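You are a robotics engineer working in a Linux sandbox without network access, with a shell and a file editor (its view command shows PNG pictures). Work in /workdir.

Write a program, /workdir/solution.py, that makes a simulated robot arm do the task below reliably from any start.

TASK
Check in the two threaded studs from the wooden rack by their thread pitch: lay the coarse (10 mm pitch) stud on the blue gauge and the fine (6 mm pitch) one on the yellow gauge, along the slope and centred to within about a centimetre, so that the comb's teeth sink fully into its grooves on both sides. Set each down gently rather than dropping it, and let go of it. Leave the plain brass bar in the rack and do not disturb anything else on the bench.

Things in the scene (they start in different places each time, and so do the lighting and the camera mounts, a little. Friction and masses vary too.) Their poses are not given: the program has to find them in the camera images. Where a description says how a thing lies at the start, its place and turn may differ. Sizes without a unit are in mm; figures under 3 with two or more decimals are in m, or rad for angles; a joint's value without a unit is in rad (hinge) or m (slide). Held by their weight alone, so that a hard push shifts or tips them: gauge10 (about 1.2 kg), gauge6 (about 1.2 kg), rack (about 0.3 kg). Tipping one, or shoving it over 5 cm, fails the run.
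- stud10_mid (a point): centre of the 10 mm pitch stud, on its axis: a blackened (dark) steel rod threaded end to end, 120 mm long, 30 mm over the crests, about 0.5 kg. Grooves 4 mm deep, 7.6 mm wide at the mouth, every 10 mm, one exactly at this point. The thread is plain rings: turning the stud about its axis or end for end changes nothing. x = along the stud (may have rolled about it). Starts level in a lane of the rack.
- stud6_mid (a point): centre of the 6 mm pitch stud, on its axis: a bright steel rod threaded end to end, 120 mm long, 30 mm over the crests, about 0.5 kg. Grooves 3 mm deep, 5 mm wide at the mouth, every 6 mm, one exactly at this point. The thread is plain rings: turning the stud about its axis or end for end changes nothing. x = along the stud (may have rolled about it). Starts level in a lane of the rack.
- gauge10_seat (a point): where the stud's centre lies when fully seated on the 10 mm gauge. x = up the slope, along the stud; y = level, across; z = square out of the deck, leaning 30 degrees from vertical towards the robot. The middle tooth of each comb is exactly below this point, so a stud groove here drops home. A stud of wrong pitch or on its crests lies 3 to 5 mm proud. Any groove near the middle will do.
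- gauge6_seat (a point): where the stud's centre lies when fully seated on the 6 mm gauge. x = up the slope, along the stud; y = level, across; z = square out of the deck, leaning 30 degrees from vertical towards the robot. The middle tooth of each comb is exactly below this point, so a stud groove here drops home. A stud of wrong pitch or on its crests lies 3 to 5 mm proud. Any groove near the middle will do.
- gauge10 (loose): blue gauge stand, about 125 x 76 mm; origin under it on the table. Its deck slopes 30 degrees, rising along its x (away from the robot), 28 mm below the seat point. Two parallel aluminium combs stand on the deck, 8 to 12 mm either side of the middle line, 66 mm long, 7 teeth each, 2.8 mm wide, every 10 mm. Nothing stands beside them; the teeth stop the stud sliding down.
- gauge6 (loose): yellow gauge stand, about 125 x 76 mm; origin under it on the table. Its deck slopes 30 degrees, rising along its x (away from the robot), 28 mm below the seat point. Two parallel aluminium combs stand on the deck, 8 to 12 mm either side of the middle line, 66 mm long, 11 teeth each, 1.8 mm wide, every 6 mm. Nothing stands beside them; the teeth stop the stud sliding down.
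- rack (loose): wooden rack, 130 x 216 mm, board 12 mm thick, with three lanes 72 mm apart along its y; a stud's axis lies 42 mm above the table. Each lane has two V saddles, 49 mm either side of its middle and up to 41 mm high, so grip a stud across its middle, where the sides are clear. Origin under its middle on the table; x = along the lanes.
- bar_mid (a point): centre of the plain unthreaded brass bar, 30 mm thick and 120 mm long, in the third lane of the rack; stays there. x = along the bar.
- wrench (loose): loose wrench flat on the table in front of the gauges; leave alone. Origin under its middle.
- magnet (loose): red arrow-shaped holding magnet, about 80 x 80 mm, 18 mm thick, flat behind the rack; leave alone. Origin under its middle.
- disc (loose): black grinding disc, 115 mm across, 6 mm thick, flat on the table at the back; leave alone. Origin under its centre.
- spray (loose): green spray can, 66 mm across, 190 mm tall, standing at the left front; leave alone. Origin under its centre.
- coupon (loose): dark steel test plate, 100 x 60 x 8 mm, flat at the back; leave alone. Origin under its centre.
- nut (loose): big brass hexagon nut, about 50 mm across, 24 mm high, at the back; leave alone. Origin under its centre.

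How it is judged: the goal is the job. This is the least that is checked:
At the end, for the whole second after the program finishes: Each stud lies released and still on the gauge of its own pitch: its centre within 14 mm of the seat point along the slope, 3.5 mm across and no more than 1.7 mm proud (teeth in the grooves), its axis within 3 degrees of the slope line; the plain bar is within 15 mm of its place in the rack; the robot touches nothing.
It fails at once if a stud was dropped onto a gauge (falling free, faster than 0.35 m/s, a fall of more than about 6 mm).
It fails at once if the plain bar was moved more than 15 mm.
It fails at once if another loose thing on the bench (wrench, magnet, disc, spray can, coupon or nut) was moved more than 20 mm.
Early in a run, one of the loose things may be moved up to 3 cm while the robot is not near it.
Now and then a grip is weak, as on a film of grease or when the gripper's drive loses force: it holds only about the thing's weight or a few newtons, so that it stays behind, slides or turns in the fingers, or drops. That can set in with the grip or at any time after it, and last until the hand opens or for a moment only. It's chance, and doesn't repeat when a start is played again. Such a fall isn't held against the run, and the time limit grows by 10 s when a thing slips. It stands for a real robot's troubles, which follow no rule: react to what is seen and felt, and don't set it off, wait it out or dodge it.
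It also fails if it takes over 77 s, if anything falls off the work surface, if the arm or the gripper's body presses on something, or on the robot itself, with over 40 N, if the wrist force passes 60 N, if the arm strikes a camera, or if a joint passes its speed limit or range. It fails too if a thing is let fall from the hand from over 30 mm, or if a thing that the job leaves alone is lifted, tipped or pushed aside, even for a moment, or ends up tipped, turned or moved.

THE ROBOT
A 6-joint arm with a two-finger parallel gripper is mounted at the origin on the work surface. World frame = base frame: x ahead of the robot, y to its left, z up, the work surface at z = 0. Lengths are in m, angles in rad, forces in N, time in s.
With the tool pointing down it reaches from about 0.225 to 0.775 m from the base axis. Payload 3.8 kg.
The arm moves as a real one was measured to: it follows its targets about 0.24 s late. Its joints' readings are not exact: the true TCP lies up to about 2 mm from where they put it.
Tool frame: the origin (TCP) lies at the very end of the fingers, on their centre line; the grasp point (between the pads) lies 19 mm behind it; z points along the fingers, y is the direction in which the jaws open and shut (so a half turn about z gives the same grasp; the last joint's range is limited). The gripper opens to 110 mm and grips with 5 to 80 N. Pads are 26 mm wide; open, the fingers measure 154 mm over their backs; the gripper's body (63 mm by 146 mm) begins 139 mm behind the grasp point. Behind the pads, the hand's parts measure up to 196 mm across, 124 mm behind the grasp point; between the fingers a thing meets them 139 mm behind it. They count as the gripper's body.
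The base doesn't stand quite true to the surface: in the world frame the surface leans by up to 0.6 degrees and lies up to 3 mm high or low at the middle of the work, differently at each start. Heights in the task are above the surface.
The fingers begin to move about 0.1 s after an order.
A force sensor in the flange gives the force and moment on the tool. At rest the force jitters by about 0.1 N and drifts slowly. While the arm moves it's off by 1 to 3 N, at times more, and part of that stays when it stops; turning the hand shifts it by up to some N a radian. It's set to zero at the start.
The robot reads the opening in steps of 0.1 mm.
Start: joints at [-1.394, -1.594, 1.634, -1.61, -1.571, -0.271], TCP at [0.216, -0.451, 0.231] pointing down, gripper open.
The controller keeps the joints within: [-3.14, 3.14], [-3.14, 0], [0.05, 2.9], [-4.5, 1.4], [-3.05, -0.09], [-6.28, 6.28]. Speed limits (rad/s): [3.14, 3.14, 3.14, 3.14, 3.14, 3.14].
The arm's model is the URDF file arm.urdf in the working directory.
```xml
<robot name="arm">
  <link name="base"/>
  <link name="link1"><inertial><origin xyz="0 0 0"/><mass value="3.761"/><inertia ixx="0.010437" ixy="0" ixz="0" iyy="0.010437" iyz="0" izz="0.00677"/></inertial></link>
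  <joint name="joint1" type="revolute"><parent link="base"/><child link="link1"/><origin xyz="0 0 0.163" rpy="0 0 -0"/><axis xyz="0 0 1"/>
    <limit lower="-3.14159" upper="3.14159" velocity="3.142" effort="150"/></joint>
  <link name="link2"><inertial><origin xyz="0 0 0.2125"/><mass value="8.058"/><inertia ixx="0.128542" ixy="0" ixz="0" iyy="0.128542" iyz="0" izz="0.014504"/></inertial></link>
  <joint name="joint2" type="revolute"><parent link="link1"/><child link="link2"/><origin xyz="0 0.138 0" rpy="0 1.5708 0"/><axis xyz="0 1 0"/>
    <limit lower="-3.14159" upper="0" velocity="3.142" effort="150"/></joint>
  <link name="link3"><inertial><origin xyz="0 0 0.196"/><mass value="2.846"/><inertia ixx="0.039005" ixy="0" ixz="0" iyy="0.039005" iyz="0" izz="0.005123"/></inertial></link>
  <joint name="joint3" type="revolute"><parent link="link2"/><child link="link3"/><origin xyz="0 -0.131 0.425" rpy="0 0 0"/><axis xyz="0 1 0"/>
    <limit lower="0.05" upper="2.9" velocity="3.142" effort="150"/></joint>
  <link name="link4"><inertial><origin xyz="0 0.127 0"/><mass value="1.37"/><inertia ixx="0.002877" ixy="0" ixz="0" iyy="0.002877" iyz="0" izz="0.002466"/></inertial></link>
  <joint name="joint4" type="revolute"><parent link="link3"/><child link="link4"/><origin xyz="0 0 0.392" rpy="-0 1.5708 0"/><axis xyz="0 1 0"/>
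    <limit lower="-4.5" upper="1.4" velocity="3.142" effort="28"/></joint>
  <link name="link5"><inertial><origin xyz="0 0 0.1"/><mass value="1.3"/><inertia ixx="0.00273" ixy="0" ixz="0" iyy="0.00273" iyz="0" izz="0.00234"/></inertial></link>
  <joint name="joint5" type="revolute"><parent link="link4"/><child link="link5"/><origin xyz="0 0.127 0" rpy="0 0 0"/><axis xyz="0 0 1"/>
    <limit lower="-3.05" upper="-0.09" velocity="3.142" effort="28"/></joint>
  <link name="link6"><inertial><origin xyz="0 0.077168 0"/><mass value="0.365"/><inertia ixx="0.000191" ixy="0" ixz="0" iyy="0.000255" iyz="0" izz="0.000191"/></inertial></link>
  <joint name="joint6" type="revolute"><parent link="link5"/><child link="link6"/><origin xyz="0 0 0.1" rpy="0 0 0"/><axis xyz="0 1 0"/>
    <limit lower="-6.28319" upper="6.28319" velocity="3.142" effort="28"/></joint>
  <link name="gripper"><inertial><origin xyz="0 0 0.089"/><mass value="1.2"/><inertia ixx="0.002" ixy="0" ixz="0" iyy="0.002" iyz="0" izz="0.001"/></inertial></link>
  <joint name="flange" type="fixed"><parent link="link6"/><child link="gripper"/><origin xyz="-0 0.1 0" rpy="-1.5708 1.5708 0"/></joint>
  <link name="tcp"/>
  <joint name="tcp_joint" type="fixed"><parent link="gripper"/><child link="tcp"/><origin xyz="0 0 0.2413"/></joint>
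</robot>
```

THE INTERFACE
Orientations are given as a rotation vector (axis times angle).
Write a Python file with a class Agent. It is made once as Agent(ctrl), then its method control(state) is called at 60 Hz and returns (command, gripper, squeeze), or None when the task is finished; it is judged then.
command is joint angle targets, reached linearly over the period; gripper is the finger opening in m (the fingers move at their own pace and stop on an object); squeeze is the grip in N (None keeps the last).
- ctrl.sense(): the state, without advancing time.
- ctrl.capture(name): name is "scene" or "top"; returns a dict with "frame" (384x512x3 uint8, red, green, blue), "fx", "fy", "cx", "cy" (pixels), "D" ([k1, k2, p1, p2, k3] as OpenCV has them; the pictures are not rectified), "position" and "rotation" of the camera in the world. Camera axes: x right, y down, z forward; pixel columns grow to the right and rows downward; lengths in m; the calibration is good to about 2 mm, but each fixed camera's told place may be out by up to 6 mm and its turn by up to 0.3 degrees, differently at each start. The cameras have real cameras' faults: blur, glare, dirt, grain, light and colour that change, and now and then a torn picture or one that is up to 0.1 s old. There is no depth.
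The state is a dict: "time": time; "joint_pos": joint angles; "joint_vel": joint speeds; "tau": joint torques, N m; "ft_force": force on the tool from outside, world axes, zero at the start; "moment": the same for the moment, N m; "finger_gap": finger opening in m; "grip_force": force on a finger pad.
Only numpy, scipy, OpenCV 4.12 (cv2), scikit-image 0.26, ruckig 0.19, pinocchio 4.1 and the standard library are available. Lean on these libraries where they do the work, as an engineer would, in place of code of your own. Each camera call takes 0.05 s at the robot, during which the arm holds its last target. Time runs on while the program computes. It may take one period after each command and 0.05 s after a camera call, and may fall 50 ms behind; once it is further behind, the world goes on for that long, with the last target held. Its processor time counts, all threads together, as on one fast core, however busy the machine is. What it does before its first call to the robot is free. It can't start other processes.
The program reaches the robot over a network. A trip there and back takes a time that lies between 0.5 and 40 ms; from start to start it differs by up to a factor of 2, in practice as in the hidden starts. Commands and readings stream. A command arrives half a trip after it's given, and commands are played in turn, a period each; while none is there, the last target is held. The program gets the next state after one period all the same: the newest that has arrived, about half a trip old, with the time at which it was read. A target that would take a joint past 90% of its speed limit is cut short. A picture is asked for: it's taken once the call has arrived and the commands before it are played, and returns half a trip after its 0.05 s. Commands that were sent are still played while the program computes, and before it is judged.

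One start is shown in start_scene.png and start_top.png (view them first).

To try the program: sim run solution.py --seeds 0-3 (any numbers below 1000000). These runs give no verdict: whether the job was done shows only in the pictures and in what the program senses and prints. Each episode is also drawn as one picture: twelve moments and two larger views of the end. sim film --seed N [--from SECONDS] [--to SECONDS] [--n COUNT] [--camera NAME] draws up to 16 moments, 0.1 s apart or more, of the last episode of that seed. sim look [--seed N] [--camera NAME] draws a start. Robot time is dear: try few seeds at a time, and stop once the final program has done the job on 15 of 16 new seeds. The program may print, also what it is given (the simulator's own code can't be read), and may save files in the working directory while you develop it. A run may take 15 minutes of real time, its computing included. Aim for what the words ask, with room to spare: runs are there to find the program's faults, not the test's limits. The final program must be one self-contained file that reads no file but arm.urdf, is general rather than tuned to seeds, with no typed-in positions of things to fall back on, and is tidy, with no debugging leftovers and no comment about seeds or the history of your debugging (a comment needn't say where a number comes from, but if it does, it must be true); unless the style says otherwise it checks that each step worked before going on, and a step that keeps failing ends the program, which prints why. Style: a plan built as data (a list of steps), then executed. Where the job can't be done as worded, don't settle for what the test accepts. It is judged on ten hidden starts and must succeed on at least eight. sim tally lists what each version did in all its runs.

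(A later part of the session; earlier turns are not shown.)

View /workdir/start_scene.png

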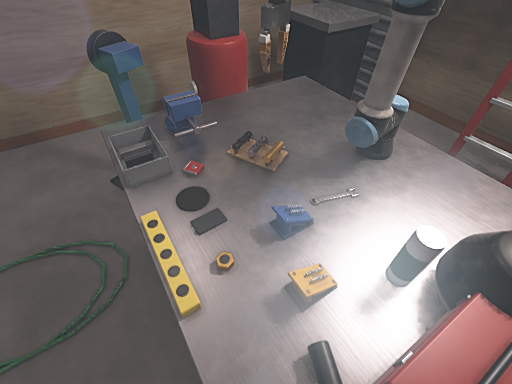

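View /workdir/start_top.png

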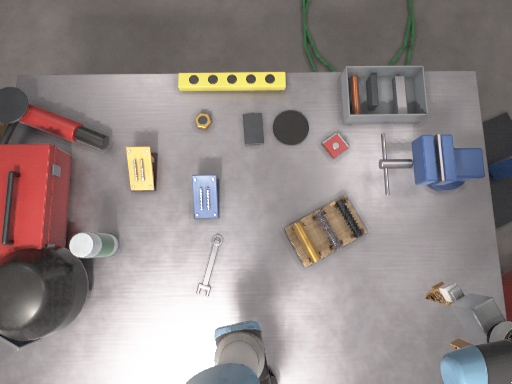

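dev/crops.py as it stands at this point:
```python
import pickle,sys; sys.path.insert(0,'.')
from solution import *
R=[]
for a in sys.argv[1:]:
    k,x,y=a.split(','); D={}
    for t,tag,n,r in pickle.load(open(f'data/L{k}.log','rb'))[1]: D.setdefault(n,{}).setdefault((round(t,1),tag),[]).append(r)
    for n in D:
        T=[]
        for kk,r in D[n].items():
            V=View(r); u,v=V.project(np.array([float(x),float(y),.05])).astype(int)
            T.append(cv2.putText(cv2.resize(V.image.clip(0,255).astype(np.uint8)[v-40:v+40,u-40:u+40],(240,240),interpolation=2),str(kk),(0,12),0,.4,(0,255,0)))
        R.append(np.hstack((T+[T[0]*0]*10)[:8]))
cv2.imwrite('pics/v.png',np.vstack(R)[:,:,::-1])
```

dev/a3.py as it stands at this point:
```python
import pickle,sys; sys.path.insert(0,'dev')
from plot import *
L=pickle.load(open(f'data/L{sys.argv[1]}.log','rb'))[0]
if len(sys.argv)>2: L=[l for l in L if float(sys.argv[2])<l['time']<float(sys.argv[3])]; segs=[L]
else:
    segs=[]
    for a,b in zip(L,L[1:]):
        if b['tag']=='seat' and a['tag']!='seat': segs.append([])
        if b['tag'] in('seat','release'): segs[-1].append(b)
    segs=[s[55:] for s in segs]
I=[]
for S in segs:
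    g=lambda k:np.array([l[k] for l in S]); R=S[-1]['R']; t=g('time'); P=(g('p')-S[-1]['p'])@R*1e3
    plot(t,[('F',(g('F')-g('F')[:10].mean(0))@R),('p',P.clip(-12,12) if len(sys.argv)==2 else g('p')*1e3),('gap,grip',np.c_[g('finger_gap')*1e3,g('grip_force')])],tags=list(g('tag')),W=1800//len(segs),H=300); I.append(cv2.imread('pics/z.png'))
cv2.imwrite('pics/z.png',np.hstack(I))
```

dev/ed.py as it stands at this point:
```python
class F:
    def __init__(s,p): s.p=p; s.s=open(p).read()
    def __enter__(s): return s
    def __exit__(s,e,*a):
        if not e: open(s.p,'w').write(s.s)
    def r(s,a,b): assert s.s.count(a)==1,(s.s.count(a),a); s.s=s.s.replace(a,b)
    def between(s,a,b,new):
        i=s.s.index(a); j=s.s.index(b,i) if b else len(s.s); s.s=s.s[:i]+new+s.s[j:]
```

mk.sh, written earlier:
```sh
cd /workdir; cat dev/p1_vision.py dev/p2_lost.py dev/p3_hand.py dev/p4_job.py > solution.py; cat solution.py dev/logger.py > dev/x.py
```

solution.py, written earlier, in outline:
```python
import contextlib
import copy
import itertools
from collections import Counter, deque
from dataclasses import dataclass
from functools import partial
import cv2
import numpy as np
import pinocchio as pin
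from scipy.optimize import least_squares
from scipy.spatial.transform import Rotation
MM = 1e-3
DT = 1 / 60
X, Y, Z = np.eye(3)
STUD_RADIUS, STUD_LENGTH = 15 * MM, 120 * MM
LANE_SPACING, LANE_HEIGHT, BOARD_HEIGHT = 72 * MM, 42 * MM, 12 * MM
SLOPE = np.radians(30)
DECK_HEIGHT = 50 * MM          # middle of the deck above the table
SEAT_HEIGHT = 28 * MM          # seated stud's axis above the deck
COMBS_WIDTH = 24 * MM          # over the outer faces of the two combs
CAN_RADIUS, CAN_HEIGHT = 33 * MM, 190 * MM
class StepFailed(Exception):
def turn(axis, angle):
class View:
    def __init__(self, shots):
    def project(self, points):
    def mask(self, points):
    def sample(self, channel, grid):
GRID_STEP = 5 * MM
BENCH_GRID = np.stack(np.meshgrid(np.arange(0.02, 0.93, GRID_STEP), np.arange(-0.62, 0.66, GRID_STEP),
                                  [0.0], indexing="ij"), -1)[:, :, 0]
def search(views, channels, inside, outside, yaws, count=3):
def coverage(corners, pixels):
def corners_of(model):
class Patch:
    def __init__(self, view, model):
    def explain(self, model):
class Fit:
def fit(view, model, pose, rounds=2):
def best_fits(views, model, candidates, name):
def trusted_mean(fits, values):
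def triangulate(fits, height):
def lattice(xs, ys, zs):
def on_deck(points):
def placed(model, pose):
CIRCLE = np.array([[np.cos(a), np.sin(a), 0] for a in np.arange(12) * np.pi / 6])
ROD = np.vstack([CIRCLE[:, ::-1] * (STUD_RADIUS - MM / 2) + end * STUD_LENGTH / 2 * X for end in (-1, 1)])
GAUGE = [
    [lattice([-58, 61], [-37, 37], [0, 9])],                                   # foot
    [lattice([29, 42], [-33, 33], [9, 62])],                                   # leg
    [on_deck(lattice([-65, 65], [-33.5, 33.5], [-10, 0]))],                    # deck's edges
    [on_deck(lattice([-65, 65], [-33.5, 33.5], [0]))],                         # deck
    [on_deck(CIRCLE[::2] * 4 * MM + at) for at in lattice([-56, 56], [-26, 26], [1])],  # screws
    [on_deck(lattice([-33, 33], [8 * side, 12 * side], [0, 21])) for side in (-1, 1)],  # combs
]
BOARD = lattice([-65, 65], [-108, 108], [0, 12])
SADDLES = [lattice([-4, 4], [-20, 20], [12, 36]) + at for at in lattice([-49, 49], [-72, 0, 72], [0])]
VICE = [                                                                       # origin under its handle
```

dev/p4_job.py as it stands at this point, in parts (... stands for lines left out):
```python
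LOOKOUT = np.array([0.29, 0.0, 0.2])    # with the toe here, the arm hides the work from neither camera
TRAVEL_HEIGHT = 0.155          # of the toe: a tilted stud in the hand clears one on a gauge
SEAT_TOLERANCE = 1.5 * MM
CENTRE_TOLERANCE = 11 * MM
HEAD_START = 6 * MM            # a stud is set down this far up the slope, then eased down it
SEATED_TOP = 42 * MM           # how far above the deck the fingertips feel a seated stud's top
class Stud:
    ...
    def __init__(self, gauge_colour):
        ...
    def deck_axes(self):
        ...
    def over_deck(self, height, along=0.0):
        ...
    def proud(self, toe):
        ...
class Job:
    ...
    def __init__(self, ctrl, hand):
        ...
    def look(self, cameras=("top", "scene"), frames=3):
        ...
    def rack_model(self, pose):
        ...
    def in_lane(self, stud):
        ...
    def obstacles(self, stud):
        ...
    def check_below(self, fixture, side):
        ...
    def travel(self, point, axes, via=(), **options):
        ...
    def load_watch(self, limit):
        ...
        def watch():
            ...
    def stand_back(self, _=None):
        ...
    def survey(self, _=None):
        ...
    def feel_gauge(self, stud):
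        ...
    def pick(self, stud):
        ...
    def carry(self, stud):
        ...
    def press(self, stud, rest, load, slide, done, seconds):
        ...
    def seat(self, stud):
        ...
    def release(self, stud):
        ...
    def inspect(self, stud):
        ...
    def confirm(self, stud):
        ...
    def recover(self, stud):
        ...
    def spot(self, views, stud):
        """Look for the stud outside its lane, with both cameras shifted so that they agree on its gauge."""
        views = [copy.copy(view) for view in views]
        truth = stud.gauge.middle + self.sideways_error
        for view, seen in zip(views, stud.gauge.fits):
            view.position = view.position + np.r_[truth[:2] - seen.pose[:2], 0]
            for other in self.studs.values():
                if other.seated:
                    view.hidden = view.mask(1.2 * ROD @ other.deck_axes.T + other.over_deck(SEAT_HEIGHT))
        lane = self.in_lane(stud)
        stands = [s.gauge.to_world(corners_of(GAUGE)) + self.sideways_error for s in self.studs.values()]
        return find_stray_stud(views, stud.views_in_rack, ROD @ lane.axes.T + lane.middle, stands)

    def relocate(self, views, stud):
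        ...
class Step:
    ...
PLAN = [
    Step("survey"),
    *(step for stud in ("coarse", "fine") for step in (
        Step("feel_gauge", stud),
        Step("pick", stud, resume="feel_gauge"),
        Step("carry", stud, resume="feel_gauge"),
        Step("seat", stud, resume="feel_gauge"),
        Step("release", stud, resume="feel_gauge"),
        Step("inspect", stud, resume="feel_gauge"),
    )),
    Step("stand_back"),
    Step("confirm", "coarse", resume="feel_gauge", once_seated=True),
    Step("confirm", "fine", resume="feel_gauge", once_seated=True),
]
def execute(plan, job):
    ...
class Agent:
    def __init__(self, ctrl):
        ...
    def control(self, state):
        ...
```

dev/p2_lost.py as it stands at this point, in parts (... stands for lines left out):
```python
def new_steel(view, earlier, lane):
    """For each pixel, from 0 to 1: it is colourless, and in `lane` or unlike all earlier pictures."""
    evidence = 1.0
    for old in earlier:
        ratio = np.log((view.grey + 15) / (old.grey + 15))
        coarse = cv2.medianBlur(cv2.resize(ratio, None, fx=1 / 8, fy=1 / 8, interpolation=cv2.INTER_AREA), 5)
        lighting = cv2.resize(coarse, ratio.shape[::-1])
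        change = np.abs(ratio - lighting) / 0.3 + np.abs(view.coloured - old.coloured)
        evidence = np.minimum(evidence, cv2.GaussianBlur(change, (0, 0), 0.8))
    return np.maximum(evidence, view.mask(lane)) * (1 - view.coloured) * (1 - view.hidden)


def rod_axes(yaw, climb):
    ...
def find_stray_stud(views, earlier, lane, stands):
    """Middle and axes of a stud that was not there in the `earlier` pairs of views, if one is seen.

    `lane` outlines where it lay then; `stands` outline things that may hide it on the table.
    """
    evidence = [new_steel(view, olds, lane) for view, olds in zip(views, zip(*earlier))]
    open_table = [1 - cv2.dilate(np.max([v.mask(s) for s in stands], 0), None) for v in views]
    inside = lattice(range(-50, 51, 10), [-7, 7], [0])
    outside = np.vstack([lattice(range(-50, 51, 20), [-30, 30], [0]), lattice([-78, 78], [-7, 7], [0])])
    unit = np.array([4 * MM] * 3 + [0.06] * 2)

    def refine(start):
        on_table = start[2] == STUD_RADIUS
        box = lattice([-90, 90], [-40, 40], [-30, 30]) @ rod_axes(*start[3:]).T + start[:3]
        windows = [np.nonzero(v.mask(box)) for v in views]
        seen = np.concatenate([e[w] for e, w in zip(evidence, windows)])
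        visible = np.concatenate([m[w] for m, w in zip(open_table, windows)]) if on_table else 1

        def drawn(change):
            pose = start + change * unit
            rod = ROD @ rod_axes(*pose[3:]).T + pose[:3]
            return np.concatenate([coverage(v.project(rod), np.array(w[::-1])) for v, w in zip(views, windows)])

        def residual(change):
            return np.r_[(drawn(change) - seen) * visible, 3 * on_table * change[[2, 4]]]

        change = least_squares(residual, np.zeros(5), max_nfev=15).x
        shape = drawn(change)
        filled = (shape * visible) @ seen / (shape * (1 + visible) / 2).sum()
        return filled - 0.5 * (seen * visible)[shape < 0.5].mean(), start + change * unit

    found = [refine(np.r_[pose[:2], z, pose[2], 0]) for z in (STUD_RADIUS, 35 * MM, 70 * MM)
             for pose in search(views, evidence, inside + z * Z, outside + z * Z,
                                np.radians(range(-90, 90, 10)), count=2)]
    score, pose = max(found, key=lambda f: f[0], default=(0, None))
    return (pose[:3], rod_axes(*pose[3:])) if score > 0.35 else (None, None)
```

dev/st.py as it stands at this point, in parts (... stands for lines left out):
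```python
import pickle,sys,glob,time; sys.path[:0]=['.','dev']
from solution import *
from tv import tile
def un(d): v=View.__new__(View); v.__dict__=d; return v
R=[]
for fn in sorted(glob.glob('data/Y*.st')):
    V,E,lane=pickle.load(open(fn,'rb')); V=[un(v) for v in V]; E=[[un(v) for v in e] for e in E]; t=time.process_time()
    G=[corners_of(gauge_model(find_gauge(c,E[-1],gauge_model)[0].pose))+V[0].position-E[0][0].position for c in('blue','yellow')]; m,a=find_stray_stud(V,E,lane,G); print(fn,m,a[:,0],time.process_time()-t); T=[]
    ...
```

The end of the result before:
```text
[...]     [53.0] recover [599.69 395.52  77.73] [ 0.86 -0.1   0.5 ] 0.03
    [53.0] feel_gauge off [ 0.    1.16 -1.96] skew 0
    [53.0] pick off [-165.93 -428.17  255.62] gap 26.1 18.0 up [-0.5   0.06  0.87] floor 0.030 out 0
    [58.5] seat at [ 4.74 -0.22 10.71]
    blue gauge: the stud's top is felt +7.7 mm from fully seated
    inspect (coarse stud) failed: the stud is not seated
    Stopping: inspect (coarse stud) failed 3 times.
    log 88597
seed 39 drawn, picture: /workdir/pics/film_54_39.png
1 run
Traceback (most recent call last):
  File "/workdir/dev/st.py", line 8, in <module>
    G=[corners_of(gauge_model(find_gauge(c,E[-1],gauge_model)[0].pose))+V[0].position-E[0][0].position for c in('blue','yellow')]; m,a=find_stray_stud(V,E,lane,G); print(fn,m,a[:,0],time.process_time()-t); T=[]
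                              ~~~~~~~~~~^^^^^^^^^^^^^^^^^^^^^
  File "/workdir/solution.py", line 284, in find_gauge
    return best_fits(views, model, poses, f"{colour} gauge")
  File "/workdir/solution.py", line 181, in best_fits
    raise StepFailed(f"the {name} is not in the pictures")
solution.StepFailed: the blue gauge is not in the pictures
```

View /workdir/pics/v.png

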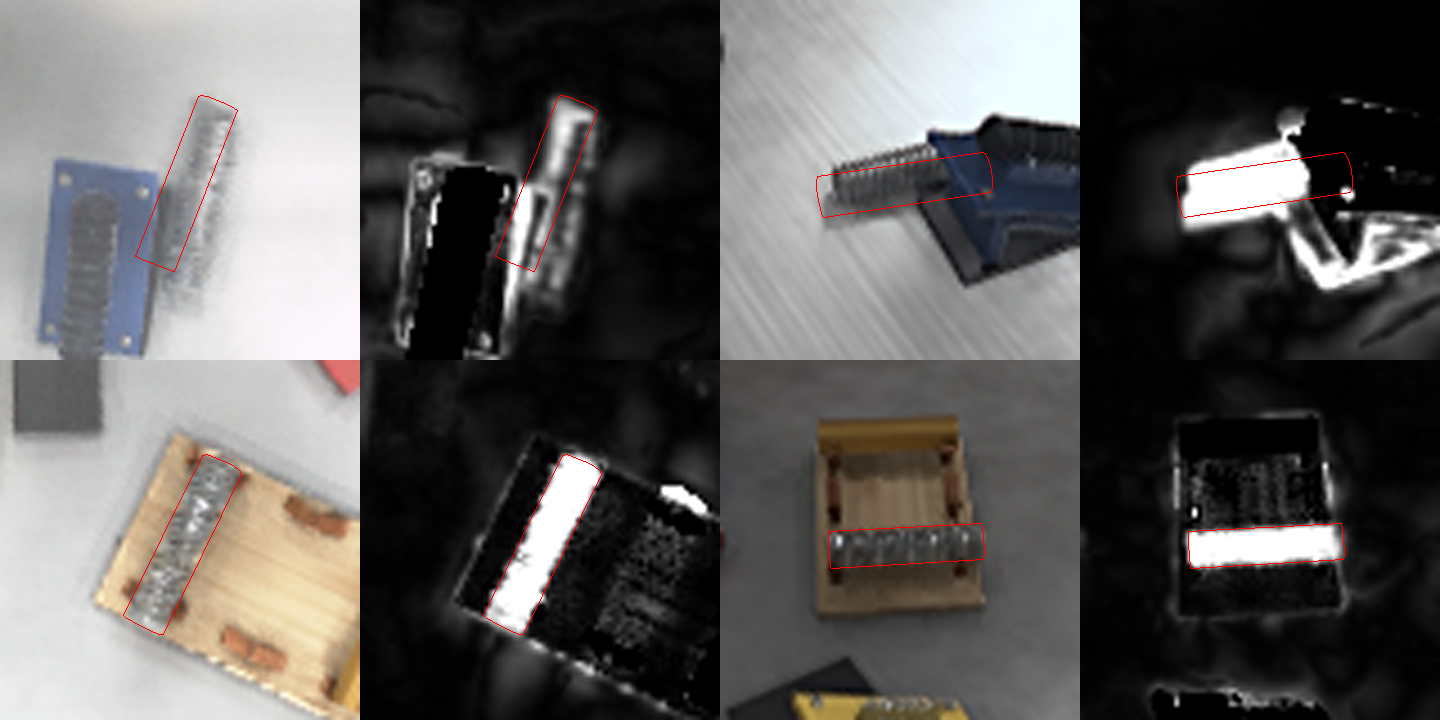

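```bash
cd /workdir; python3 dev/crops.py 88597,.59,.39; python3 dev/a3.py 88597 3 11; python3 - <<'E'
import pickle,sys; sys.path[:0]=['.','dev']
from solution import *
mt=cv2.matchTemplate; M=[]
def spy(*a,**k): r=mt(*a,**k); M.append((r.max(),r[8,8],np.unravel_index(r.argmax(),r.shape))); return r
cv2.matchTemplate=spy
D={}
for t,tag,n,r in pickle.load(open('data/L88597.log','rb'))[1]: D.setdefault((t,tag),{}).setdefault(n,[]).append(r)
K=list(D); F=find_gauge('blue',[View(D[K[0]][c]) for c in('top','scene')],gauge_model)
for k in K[:6]:
    print(k,unmoved(View(D[k]['scene']),gauge_model,F[1]),M[-1])
    if 'top' in D[k]: print([(f.pose.round(4),round(f.misfit,2)) for f in find_gauge('blue',[View(D[k][c]) for c in('top','scene')],gauge_model)])
E
```

View /workdir/pics/v.png

View /workdir/pics/z.png

```text
(0.0, 'survey') True (np.float32(1.0), np.float32(1.0), (np.int64(8), np.int64(8)))
[(array([ 0.5902,  0.3955, -0.1137]), np.float64(0.1)), (array([ 0.5872,  0.3942, -0.1201]), np.float64(0.17))]
(4.0333, 'feel_gauge') True (np.float32(0.99025404), np.float32(0.99025404), (np.int64(8), np.int64(8)))
(10.8333, 'pick') False (np.float32(0.9744433), np.float32(0.45035756), (np.int64(12), np.int64(1)))
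[(array([ 0.6097,  0.3941, -0.1148]), np.float64(0.12)), (array([ 0.6068,  0.3928, -0.1189]), np.float64(0.17))]
(18.5167, 'carry') False (np.float32(0.96417946), np.float32(0.39536652), (np.int64(12), np.int64(1)))
(27.225, 'stand_back') False (np.float32(0.82711756), np.float32(0.22365282), (np.int64(13), np.int64(0)))
[(array([ 0.6117,  0.3952, -0.1213]), np.float64(0.33)), (array([ 0.6088,  0.3936, -0.1241]), np.float64(0.29))]
(35.0167, 'carry') False (np.float32(0.95179415), np.float32(0.30436736), (np.int64(13), np.int64(0)))
```

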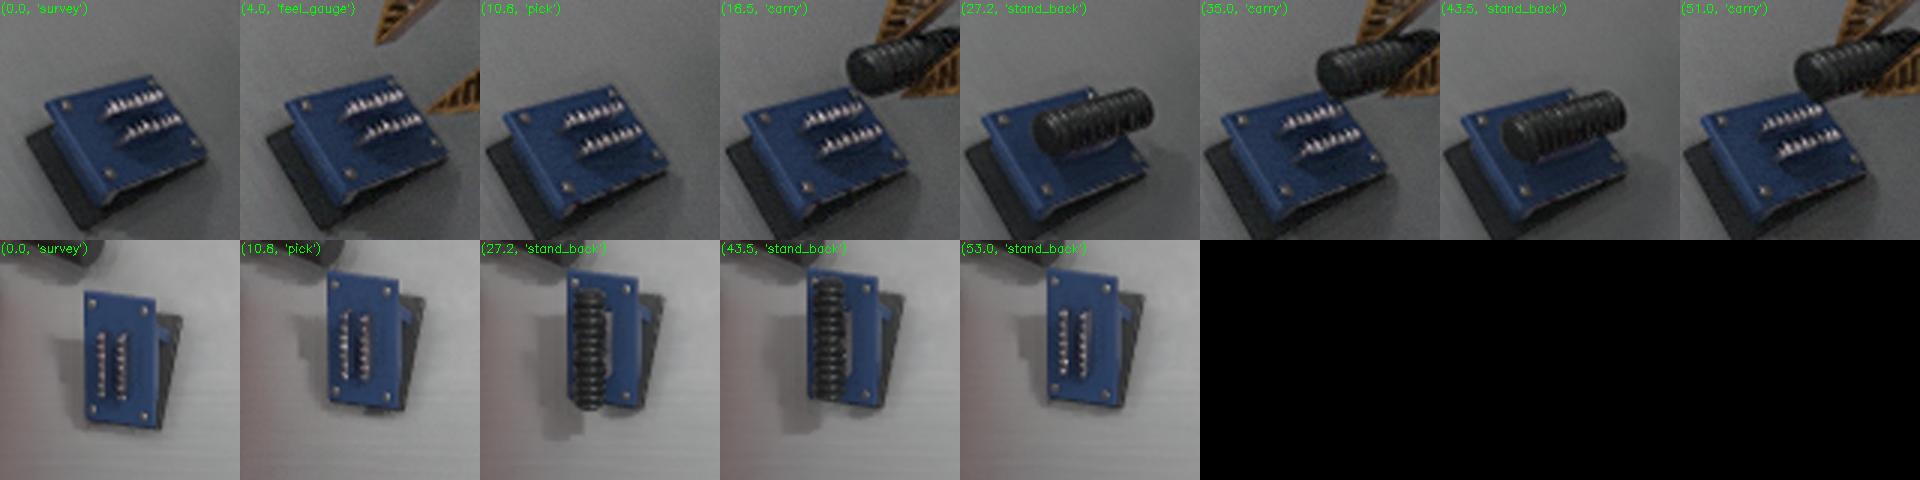

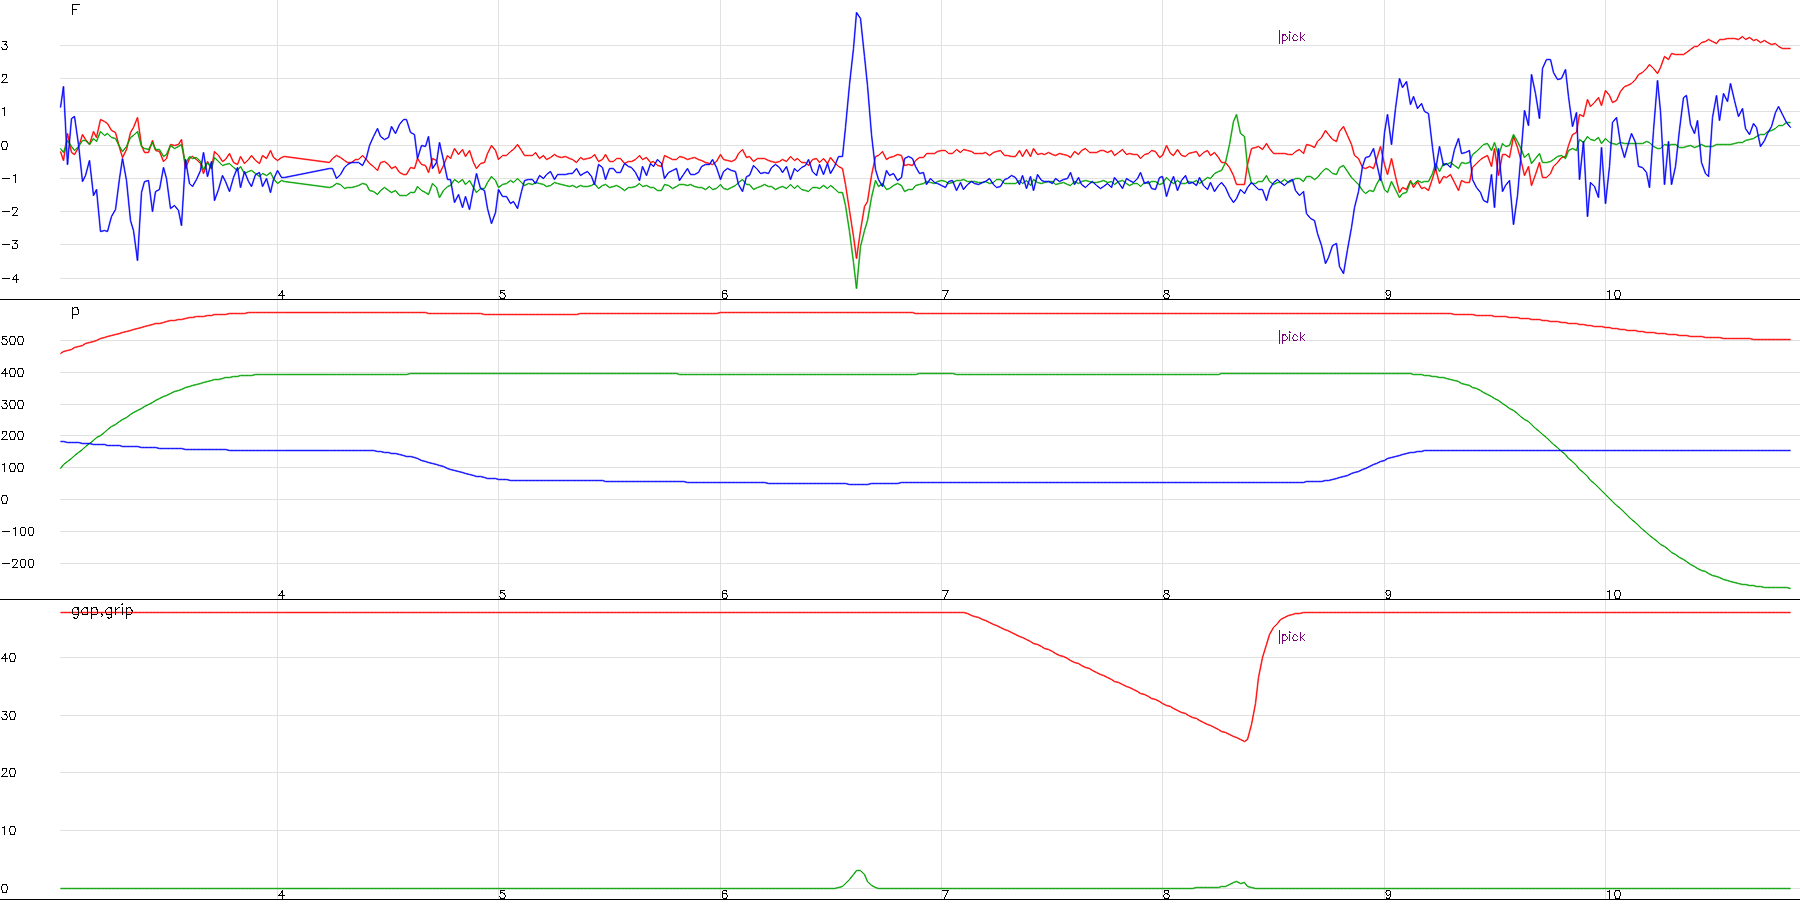

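```bash
cd /workdir; cat > /tmp/e.py <<'E'
import sys; sys.path.insert(0,'dev')
from ed import F
with F('dev/p1_vision.py') as f:
    f.r('''    change = fit(view, model, before''','''    if view.hidden.any():      # Too little may show for the finer test.
        return True
    change = fit(view, model, before''')
    f.r("< 4 * MM and abs(change[2]) < np.radians(2.5)","< 2.5 * MM and abs(change[2]) < np.radians(2)")
with F('dev/p2_lost.py') as f:
    f.r('''        shape = drawn(change)
''','''        if not on_table and (start + change * unit)[2] < ON_TABLE_BELOW:
            return 0, start
        shape = drawn(change)
''')
    f.r("def new_steel","""# ---------------------------------------------------------------- finding a stud that got away

ON_TABLE_BELOW = STUD_RADIUS + 6 * MM


def new_steel""")
with F('dev/p4_job.py') as f:
    f.r("middle[2] < STUD_RADIUS + 6 * MM","middle[2] < ON_TABLE_BELOW")
    f.r("        side.hidden = side.mask(lattice([-65, 65], [-28, 28], [-5, 100]) @ self.hand.axes.T + self.hand.target)","        side.hidden = side.mask(self.hand.outline())")
    f.r('''via=(), **options):
        """Rise, by way of the offsets in `via`, and go to above `point`."""''','''via=(), down_to=(), **options):
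        """Rise, by way of the offsets in `via`, go to above `point`, then to the points in `down_to`."""''')
    f.r("(above, axes), **options)","*[(p, axes) for p in (above, *down_to)], **options)")
    f.r("self.travel(expected, stud.deck_axes)","self.travel(expected, stud.deck_axes, down_to=[expected + 45 * MM * up])")
    f.r("/ up[2], grasp.axes)","/ up[2], grasp.axes,\n                               down_to=[middle + 35 * MM * up] if stud.in_rack else [])")
    f.r('''            yield from hand.touch_down(middle - grasp.floor * up, 8 * MM, "surface beside the stud")
''','''            expected = middle - grasp.floor * up
            floor = yield from hand.touch_down(expected, 8 * MM, "surface beside the stud")
            if stud.on_gauge:
                stud.felt_offset = stud.felt_offset + up * (up @ (floor - expected))
''')
    f.r("press(8.0, 1.0, lambda force: force[2] > 7.0, 7.0)","press(7.0, 1.5, lambda force: force[2] > 6.0, 7.0)")
    f.r("[6, 12], [6, 30]","[6, 13], [6, 26]")
    f.r("        return np.vstack(tall)","        low += [s.gauge.to_world(on_deck(ROD_POINTS + SEAT_HEIGHT * Z)) for s in self.studs.values() if s.seated]\n        return np.vstack(tall)")
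with F('dev/p3_hand.py') as f:
    f.r("    def command(self):",'''    def outline(self):
        """World points round the fingers and what they hold."""
        fingers = np.vstack([lattice([-18, 18], [-36, 36], [6]), lattice([-22, 22], [-72, 72], [-120])])
        points = fingers @ self.tool.rotation.T + self.tool.translation
        if self.holds_stud():
            points = np.vstack([points, lattice([-65, 65], [-20, 20], [-5, 40])])
        return points @ self.axes.T + self.target

    def command(self):''')
E
python3 /tmp/e.py; sh dev/mk.sh; rm data/Y90297*; python3 dev/st.py; sim run dev/x.py --seeds 39,100-104
```

```text
data/Y88093_52.st [ 0.25410724 -0.01171829  0.06250079] [0.50395822 0.58634368 0.63421384] 0.48423307000000015
data/Y88093_57.st [0.2545779  0.0004985  0.02357523] [0.33304524 0.71749541 0.61178526] 0.4968796940000002
data/Y88093_64.st [ 0.25670321 -0.00880788  0.06562206] [0.45923755 0.64448684 0.6113408 ] 0.43147382599999995
seed 39: ran (52.04 s, 1.17 s of it while the program computed)
  peaks (forces smoothed over 0.04 s; joint_speed as a share of its limit): {'wrist_N': 7.14, 'joint_speed': 0.71}
  printed:
    [7.9] feel_gauge off [0.01 0.01 7.69] skew 0
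    [15.0] pick off [ 0.01 -1.07 -0.3 ] gap 26.1 18.0 up [0. 0. 1.] floor 0.030 out 1
    [22.8] seat at [ 2.63 -0.05 -0.15]
    blue gauge: the stud's top is felt +0.2 mm from fully seated
    [31.1] feel_gauge off [0.01 0.33 5.05] skew 0
    [37.5] pick off [ 0.02 -1.13  0.36] gap 26.1 18.0 up [0. 0. 1.] floor 0.030 out 1
    [45.5] seat at [7.59 0.2  0.57]
    yellow gauge: the stud's top is felt -0.1 mm from fully seated
    blue gauge: the stud is seen -3.1 mm from the centre
    yellow gauge: the stud is seen +1.8 mm from the centre
    Done: both studs are seated on their gauges.
    log 88597
seed 100: ran (47.27 s, 1.16 s of it while the program computed)
  peaks (forces smoothed over 0.04 s; joint_speed as a share of its limit): {'wrist_N': 6.92, 'joint_speed': 0.59}
  printed:
    [7.1] feel_gauge off [0.01 6.7  2.86] skew 0
    [13.5] pick off [0.02 0.32 1.67] gap 26.3 17.9 up [0. 0. 1.] floor 0.030 out 1
    [20.6] seat at [ 0.61 -0.03 -0.54]
    blue gauge: the stud's top is felt -0.1 mm from fully seated
    [28.2] feel_gauge off [0.01 3.49 1.31] skew 0
    [34.2] pick off [0.01 4.55 1.35] gap 26.1 18.0 up [0. 0. 1.] floor 0.030 out 1
    [40.7] seat at [ 5.49  0.03 -0.74]
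    yellow gauge: the stud's top is felt -0.1 mm from fully seated
    blue gauge: the stud is seen -0.5 mm from the centre
    yellow gauge: the stud is seen +0.2 mm from the centre
    Done: both studs are seated on their gauges.
    log 90095
seed 101: ran (54.03 s, 1.53 s of it while the program computed)
  peaks (forces smoothed over 0.04 s; joint_speed as a share of its limit): {'wrist_N': 6.95, 'joint_speed': 0.65}
  printed:
    feel_gauge (coarse stud) failed: the blue gauge has been moved
    [7.0] recover [ 545.43 -172.14   41.19] [ 1.  -0.1  0. ] 0.030000000000000002
    [13.3] feel_gauge off [0.01 1.58 2.03] skew 0
    [19.8] pick off [ 0.02 -1.07 -0.1 ] gap 26.5 18.0 up [0. 0. 1.] floor 0.030 out 1
    [27.1] seat at [ 2.81  0.02 -0.55]
    blue gauge: the stud's top is felt -0.1 mm from fully seated
    [34.7] feel_gauge off [0.01 1.47 4.55] skew 0
    [41.0] pick off [ 0.01 -0.85 -0.28] gap 26.3 17.9 up [0. 0. 1.] floor 0.030 out 1
    [47.4] seat at [ 2.22 -0.13 -0.17]
    yellow gauge: the stud's top is felt +0.0 mm from fully seated
    blue gauge: the stud is seen -4.3 mm from the centre
    yellow gauge: the stud is seen -4.9 mm from the centre
    Done: both studs are seated on their gauges.
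    log 89037
seed 102: ran (48.78 s, 1.01 s of it while the program computed)
  peaks (forces smoothed over 0.04 s; joint_speed as a share of its limit): {'wrist_N': 7.06, 'joint_speed': 0.54}
  printed:
    [7.1] feel_gauge off [ 0.   -4.44  1.86] skew 0
    [13.8] pick off [-0.   -0.64 -2.91] gap 26.1 18.0 up [0. 0. 1.] floor 0.030 out 1
    [20.8] seat at [ 0.5   0.   -0.57]
    blue gauge: the stud's top is felt -0.1 mm from fully seated
    [28.5] feel_gauge off [ 0.01 -2.76  2.32] skew 0
    [35.0] pick off [-0.   -2.13 -2.42] gap 26.1 18.0 up [0. 0. 1.] floor 0.030 out 1
    [42.0] seat at [ 2.01  0.06 -0.59]
    yellow gauge: the stud's top is felt -0.3 mm from fully seated
    blue gauge: the stud is seen -2.6 mm from the centre
    yellow gauge: the stud is seen -2.8 mm from the centre
    Done: both studs are seated on their gauges.
    log 90513
seed 103: ran (47.99 s, 1.32 s of it while the program computed)
  peaks (forces smoothed over 0.04 s; joint_speed as a share of its limit): {'wrist_N': 6.22, 'joint_speed': 0.59}
  printed:
    [8.1] feel_gauge off [-0.   -2.62  0.86] skew 0
    [14.6] pick off [ 0.01 -5.06 -3.45] gap 26.4 17.9 up [0. 0. 1.] floor 0.030 out 1
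    [21.8] seat at [ 1.26  0.03 -0.74]
    blue gauge: the stud's top is felt -0.1 mm from fully seated
    [29.1] feel_gauge off [ 0.01 -3.43  1.21] skew 0
    [35.4] pick off [-0.01 -3.92 -3.3 ] gap 26.2 18.0 up [0. 0. 1.] floor 0.030 out 1
    [41.4] seat at [ 5.68 -0.04 -0.57]
    yellow gauge: the stud's top is felt +0.0 mm from fully seated
    blue gauge: the stud is seen -1.3 mm from the centre
    yellow gauge: the stud is seen +5.5 mm from the centre
    Done: both studs are seated on their gauges.
    log 90561
seed 104: ran (48.6 s, 1.05 s of it while the program computed)
  peaks (forces smoothed over 0.04 s; joint_speed as a share of its limit): {'wrist_N': 6.94, 'joint_speed': 0.65}
  printed:
    [7.6] feel_gauge off [ 0.01 -1.41  2.03] skew 0
    [14.2] pick off [ 0.   -1.67 -0.92] gap 26.4 17.9 up [0. 0. 1.] floor 0.030 out 1
    [20.8] seat at [ 4.76  0.04 -0.65]
    blue gauge: the stud's top is felt +0.0 mm from fully seated
    [28.4] feel_gauge off [ 0.01 -1.25  2.24] skew 0
    [34.9] pick off [ 0.02 -7.77  1.91] gap 26.3 18.1 up [-0.    0.44  0.9 ] floor 0.000 out 1
    [41.9] seat at [ 4.54 -0.33  1.03]
    yellow gauge: the stud's top is felt -0.1 mm from fully seated
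    blue gauge: the stud is seen -1.9 mm from the centre
    yellow gauge: the stud is seen -3.2 mm from the centre
    Done: both studs are seated on their gauges.
    log 89674
seed 39 drawn, picture: /workdir/pics/film_60_39.png
seed 100 drawn, picture: /workdir/pics/film_60_100.png
seed 101 drawn, picture: /workdir/pics/film_60_101.png
seed 102 drawn, picture: /workdir/pics/film_60_102.png
seed 103 drawn, picture: /workdir/pics/film_60_103.png
seed 104 drawn, picture: /workdir/pics/film_60_104.png
6 run
Traceback (most recent call last):
  File "/workdir/dev/st.py", line 7, in <module>
    V,E,lane=pickle.load(open(fn,'rb')); V=[un(v) for v in V]; E=[[un(v) for v in e] for e in E]; t=time.process_time()
    ^^^^^^^^
ValueError: too many values to unpack (expected 3)
```

```bash
cd /workdir; cat > /tmp/e.py <<'E'
import sys; sys.path.insert(0,'dev')
from ed import F
with F('dev/p3_hand.py') as f:
    f.r("    def command(self):",'''    def arm_outline(self):
        """World points round the whole arm."""
        toe = self.toe(self.joints).translation
        centres = [toe + 0.2 * Z, *(joint.translation for joint in self.data.oMi)]
        return np.vstack([self.outline(), *(c + lattice(*[[-80, 80]] * 3) for c in centres)])

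    def command(self):''')
with F('dev/p4_job.py') as f:
    f.r('''            for other in self.studs.values():
                if other.seated:
                    view.hidden = view''','''            view.hidden = view.mask(self.hand.arm_outline())
            for other in self.studs.values():
                if other.seated:
                    view.hidden |= view''')
with F('dev/p2_lost.py') as f:
    f.r('''        change = np.abs(ratio - lighting) / 0.3 + np.abs(view.coloured - old.coloured)
''','''        # Fine detail above the grain is a thread rather than a shadow.
        detail = cv2.GaussianBlur(np.abs(ratio - cv2.medianBlur(ratio, 3)), (0, 0), 1.2)
        thread = np.maximum(detail - 1.8 * np.median(detail[::4, ::4]), 0)
        change = np.abs(ratio - lighting) / 0.5 + thread / 0.02 + np.abs(view.coloured - old.coloured)
''')
    f.r("evidence = 1.0","evidence = np.float32(1)")
    f.r("search(views, evidence, inside + z * Z, outside + z * Z,\n                                np","search(views, evidence, inside + z * Z, outside + z * Z,\n                                np")
with F('dev/st.py') as f:
    f.r("V,E,lane=","V,E,lane,*G=")
    f.between("    G=[","; print(fn",'''    G=G[0] if G else [corners_of(gauge_model(find_gauge(c,E[-1],gauge_model)[0].pose))+V[0].position-E[0][0].position for c in('blue','yellow')]
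    for v in V: v.hidden=v.hidden|v.mask(H.arm_outline())
    t=time.process_time(); m,a=find_stray_stud(V,E,lane,G)
    if m is None: print('NONE'); m,a=np.array([.55,.07,.015]),np.eye(3)
    pass''')
    f.r("R=[]","R=[]; H=Hand(pickle.load(open('data/s0.pkl','rb'))['st'])\nfor _ in H.move((LOOKOUT,np.eye(3))): H.command()")
    f.s=f.s.replace("360","260")
E
python3 /tmp/e.py; sh dev/mk.sh; rm data/Y88597_27*; python3 dev/st.py
for a in "16 1.5" "31 1.2" "46 1.7"; do set -- $a; (cat dev/x.py; echo WHEN=$2; cat dev/inject.py) > dev/xi$1.py; done
```

View /workdir/pics/v.png

```text
data/Y88093_52.st [0.55164792 0.0595195  0.02100523] [ 0.86752446 -0.1342844  -0.47892485] 0.191307259
data/Y88093_57.st [0.54292531 0.05966121 0.01531583] [ 0.98469738 -0.17406751 -0.00845986] 0.18574245399999967
data/Y88093_64.st [0.54241742 0.06162572 0.02895269] [ 0.92561385 -0.19759708 -0.32279156] 0.1875916769999999
data/Y88597_43.st [0.60049685 0.39681147 0.07316682] [ 0.86940343 -0.11089797  0.48149696] 0.212886036
data/Y90384_51.st [0.56811839 0.23470214 0.07885893] [ 0.85439569 -0.11118407  0.50758852] 0.19693815599999986
```

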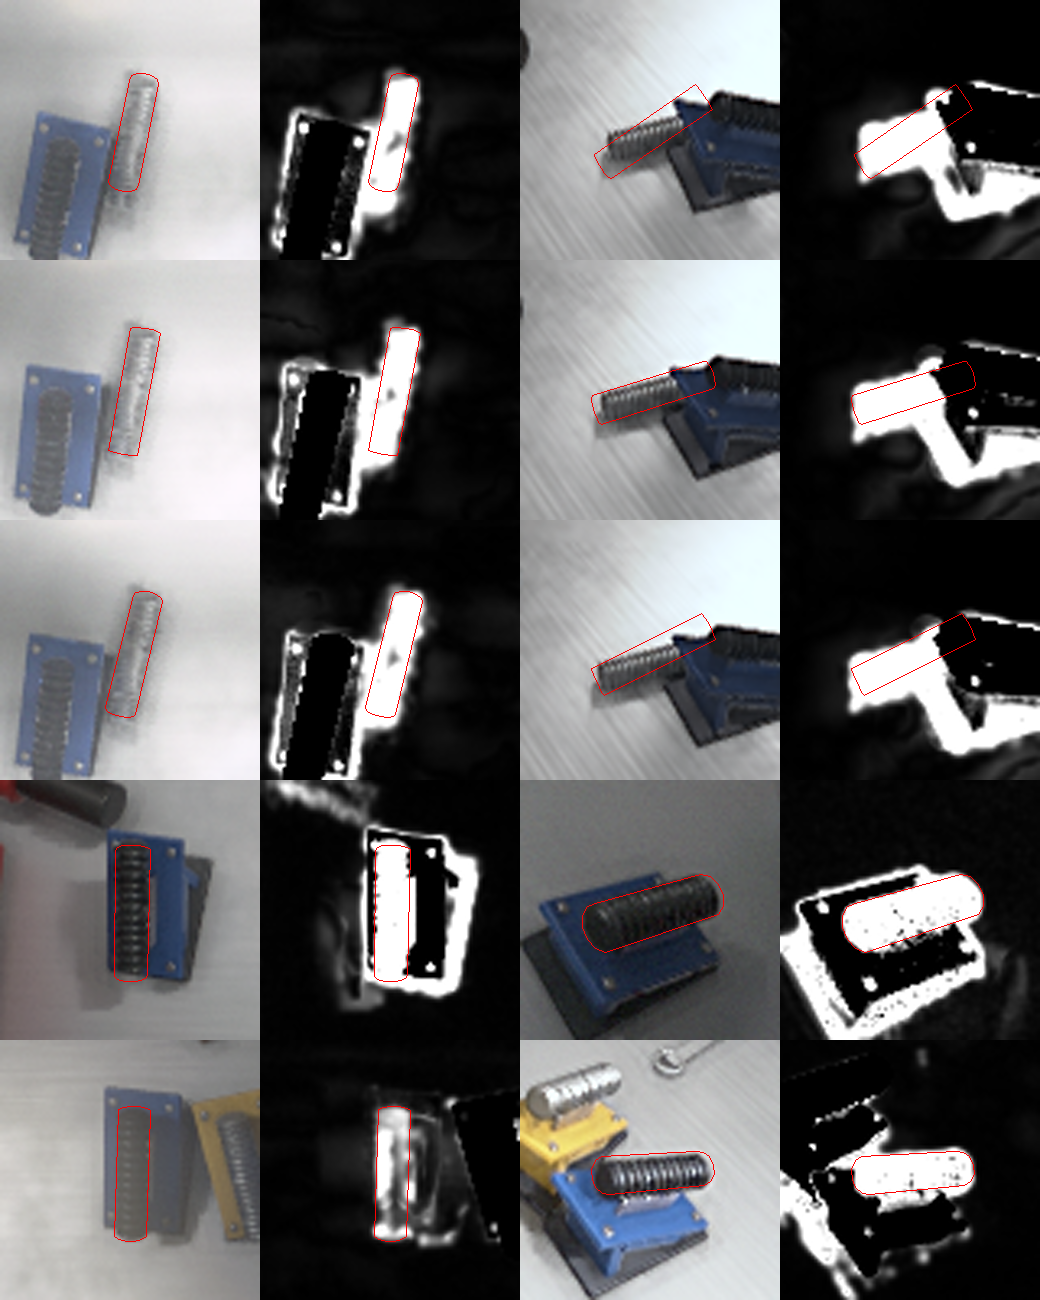

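```bash
cd /workdir; cat > /tmp/e.py <<'E'
import sys; sys.path.insert(0,'dev')
from ed import F
with F('dev/p2_lost.py') as f:
    f.r('''        if not on_table and (start + change * unit)[2] < ON_TABLE_BELOW:
            return 0, start
''','''        pose = start + change * unit
        lower_end = pose[2] - STUD_LENGTH / 2 * abs(np.sin(pose[4]))
        if not on_table and (pose[2] < ON_TABLE_BELOW or lower_end < STUD_RADIUS - 3 * MM):
            return 0, pose
''')
    f.r(".mean(), start + change * unit",".mean() + 0.05 * on_table, pose")
    f.r("thread / 0.02","thread / 0.03")
E
python3 /tmp/e.py; sh dev/mk.sh; python3 dev/st.py; rm data/Y*
for a in "16 1.5" "31 1.2" "46 1.5"; do set -- $a; (cat dev/x.py; echo WHEN=$2; cat dev/inject.py) > dev/xi$1.py; sim run dev/xi$1.py --seeds $1; done; python3 dev/st.py
```

View /workdir/pics/v.png

```text
data/Y88093_52.st [0.54227867 0.06019276 0.01520126] [ 0.98654914 -0.16327571 -0.00786393] 0.18561493500000004
data/Y88093_57.st [0.54211613 0.06054943 0.01523436] [ 0.98248921 -0.18616365 -0.00761903] 0.17456269199999985
data/Y88093_64.st [0.54242567 0.06037585 0.01519943] [ 0.98198378 -0.18878252 -0.00830808] 0.1859156750000004
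data/Y88597_43.st [0.60071324 0.3968054  0.07324541] [ 0.86762998 -0.11041232  0.48479619] 0.22626785000000016
data/Y90384_51.st [0.56831379 0.23480592 0.07823991] [ 0.85027005 -0.11150222  0.51440072] 0.1885753969999997
seed 16: ran (66.83 s, 3.33 s of it while the program computed)
  peaks (forces smoothed over 0.04 s; joint_speed as a share of its limit): {'wrist_N': 7.57, 'joint_speed': 0.64}
  printed:
    [7.7] feel_gauge off [0.   0.81 5.52] skew 0
    [13.3] pick off [0.   3.68 5.82] gap 26.4 17.9 up [0. 0. 1.] floor 0.030 out 1
    [20.5] seat at [ 2.31  0.11 -0.57]
    blue gauge: the stud's top is felt -0.1 mm from fully seated
    [28.0] feel_gauge off [ 0.01 -0.01  5.94] skew 0
    [33.5] pick off [0.01 4.31 6.47] gap 26.3 17.9 up [0. 0. 1.] floor 0.030 out 1
    INJECT 1.5 [ 0.54 -0.11  0.15]
    carry (fine stud) failed: the stud slipped from the fingers
    [36.7] recover [602.37  74.05  15.  ] [0.99 0.13 0.  ] 0.015
    [36.7] feel_gauge off [ 0.01 -0.24  5.93] skew 0
    [44.9] pick off [ 0.15  0.11 -0.28] gap 42.0 1.1 up [0. 0. 1.] floor 0.000 out 1
    pick (fine stud) failed: the fingers cannot get round the stud
    [47.2] recover [602.32  74.18  15.  ] [0.99 0.14 0.  ] 0.015
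    [47.2] feel_gauge off [ 0.01 -0.24  5.93] skew 0
    [55.2] pick off [ 0.16  0.03 -0.29] gap 42.0 1.1 up [0. 0. 1.] floor 0.000 out 1
    pick (fine stud) failed: the fingers cannot get round the stud
    [57.5] recover [602.36  74.26  15.  ] [0.99 0.14 0.  ] 0.015
    [57.5] feel_gauge off [ 0.01 -0.24  5.93] skew 0
    [65.4] pick off [ 0.14  0.12 -0.29] gap 42.0 1.1 up [0. 0. 1.] floor 0.000 out 1
    pick (fine stud) failed: the fingers cannot get round the stud
    Stopping: pick (fine stud) failed 3 times.
    log 88828
seed 16 drawn, picture: /workdir/pics/film_61_16.png
1 run
seed 31: ran (71.3 s, 2.53 s of it while the program computed)
  peaks (forces smoothed over 0.04 s; joint_speed as a share of its limit): {'wrist_N': 6.55, 'joint_speed': 0.63}
  printed:
    [7.3] feel_gauge off [0.02 0.98 5.87] skew 0
    [13.8] pick off [-0.01  0.1   0.17] gap 26.3 18.2 up [0. 0. 1.] floor 0.030 out 1
    [20.8] seat at [ 1.8  -0.11 -0.62]
    blue gauge: the stud's top is felt -0.1 mm from fully seated
    feel_gauge (fine stud) failed: the yellow gauge has been moved
    [27.4] recover [ 543.32 -237.65   42.51] [0.98 0.19 0.  ] 0.030000000000000002
    [33.2] feel_gauge off [0.01 0.86 4.91] skew 0
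    [39.5] pick off [-0.06  0.32 -0.04] gap 24.2 18.6 up [0. 0. 1.] floor 0.030 out 1
    carry (fine stud) failed: the stud slipped from the fingers
    [42.1] recover [ 543.65 -237.66   42.51] [0.98 0.19 0.  ] 0.030000000000000002
    [42.1] feel_gauge off [0.01 0.86 4.91] skew 0
    [48.9] pick off [-0.03  0.28 -0.02] gap 24.4 17.5 up [0. 0. 1.] floor 0.030 out 1
    INJECT 1.2 [ 0.55 -0.15  0.15]
    carry (fine stud) failed: the stud slipped from the fingers
    [51.8] recover [574.06 -64.31  15.  ] [ 0.99 -0.16  0.  ] 0.015
    [51.8] feel_gauge off [-0.01  0.82  4.92] skew 0
    [59.0] pick off [ 0.03 -0.14  1.41] gap 24.2 17.9 up [0. 0. 1.] floor 0.015 out 1
    [64.8] seat at [5.82 0.18 0.18]
    yellow gauge: the stud's top is felt +0.2 mm from fully seated
    blue gauge: the stud is seen -0.6 mm from the centre
    yellow gauge: the stud is seen -3.5 mm from the centre
    Done: both studs are seated on their gauges.
    log 89711
seed 31 drawn, picture: /workdir/pics/film_62_31.png
1 run
seed 46: ran (59.32 s, 1.78 s of it while the program computed)
  peaks (forces smoothed over 0.04 s; joint_speed as a share of its limit): {'wrist_N': 6.99, 'joint_speed': 0.52}
  printed:
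    [7.6] feel_gauge off [0.   1.25 2.86] skew 0
    [13.9] pick off [0.06 0.07 2.2 ] gap 26.2 18.4 up [0. 0. 1.] floor 0.030 out 1
    [20.6] seat at [ 1.65  0.05 -0.97]
    blue gauge: the stud's top is felt -0.5 mm from fully seated
    [28.8] feel_gauge off [0.01 1.88 0.91] skew 0
    [35.5] pick off [ 0.   -0.47  2.73] gap 26.1 18.0 up [0. 0. 1.] floor 0.030 out 1
    INJECT 1.5 [ 0.58 -0.11  0.15]
    carry (fine stud) failed: the stud slipped from the fingers
    [38.7] recover [425.93  53.97  15.  ] [ 0.85 -0.52  0.  ] 0.015
    [38.7] feel_gauge off [0.01 1.88 0.91] skew 0
    [45.8] pick off [ 0.02 -0.27 -0.48] gap 26.2 18.0 up [0. 0. 1.] floor 0.015 out 1
    [52.5] seat at [ 3.64  0.15 -0.78]
    yellow gauge: the stud's top is felt -0.3 mm from fully seated
    blue gauge: the stud is seen -0.1 mm from the centre
    yellow gauge: the stud is seen +2.9 mm from the centre
    Done: both studs are seated on their gauges.
    log 88987
seed 46 drawn, picture: /workdir/pics/film_63_46.png
1 run
data/Y88828_36.st [0.60236808 0.07405312 0.01519897] [ 0.99102402  0.13347393 -0.00748997] 0.17166174699999992
data/Y88828_47.st [0.60231655 0.0741758  0.01503526] [ 0.99080996  0.13514888 -0.0055142 ] 0.160567095
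data/Y88828_57.st [0.60236314 0.07426004 0.01508546] [ 0.99058645  0.13676894 -0.00572141] 0.16454330099999992
data/Y88987_38.st [0.42593475 0.05396966 0.01487295] [ 0.85229594 -0.52302366 -0.00615492] 0.15752429200000018
data/Y89711_51.st [ 0.57406297 -0.06431279  0.01721845] [ 0.98697725 -0.16078943  0.00476101] 0.163922409
```

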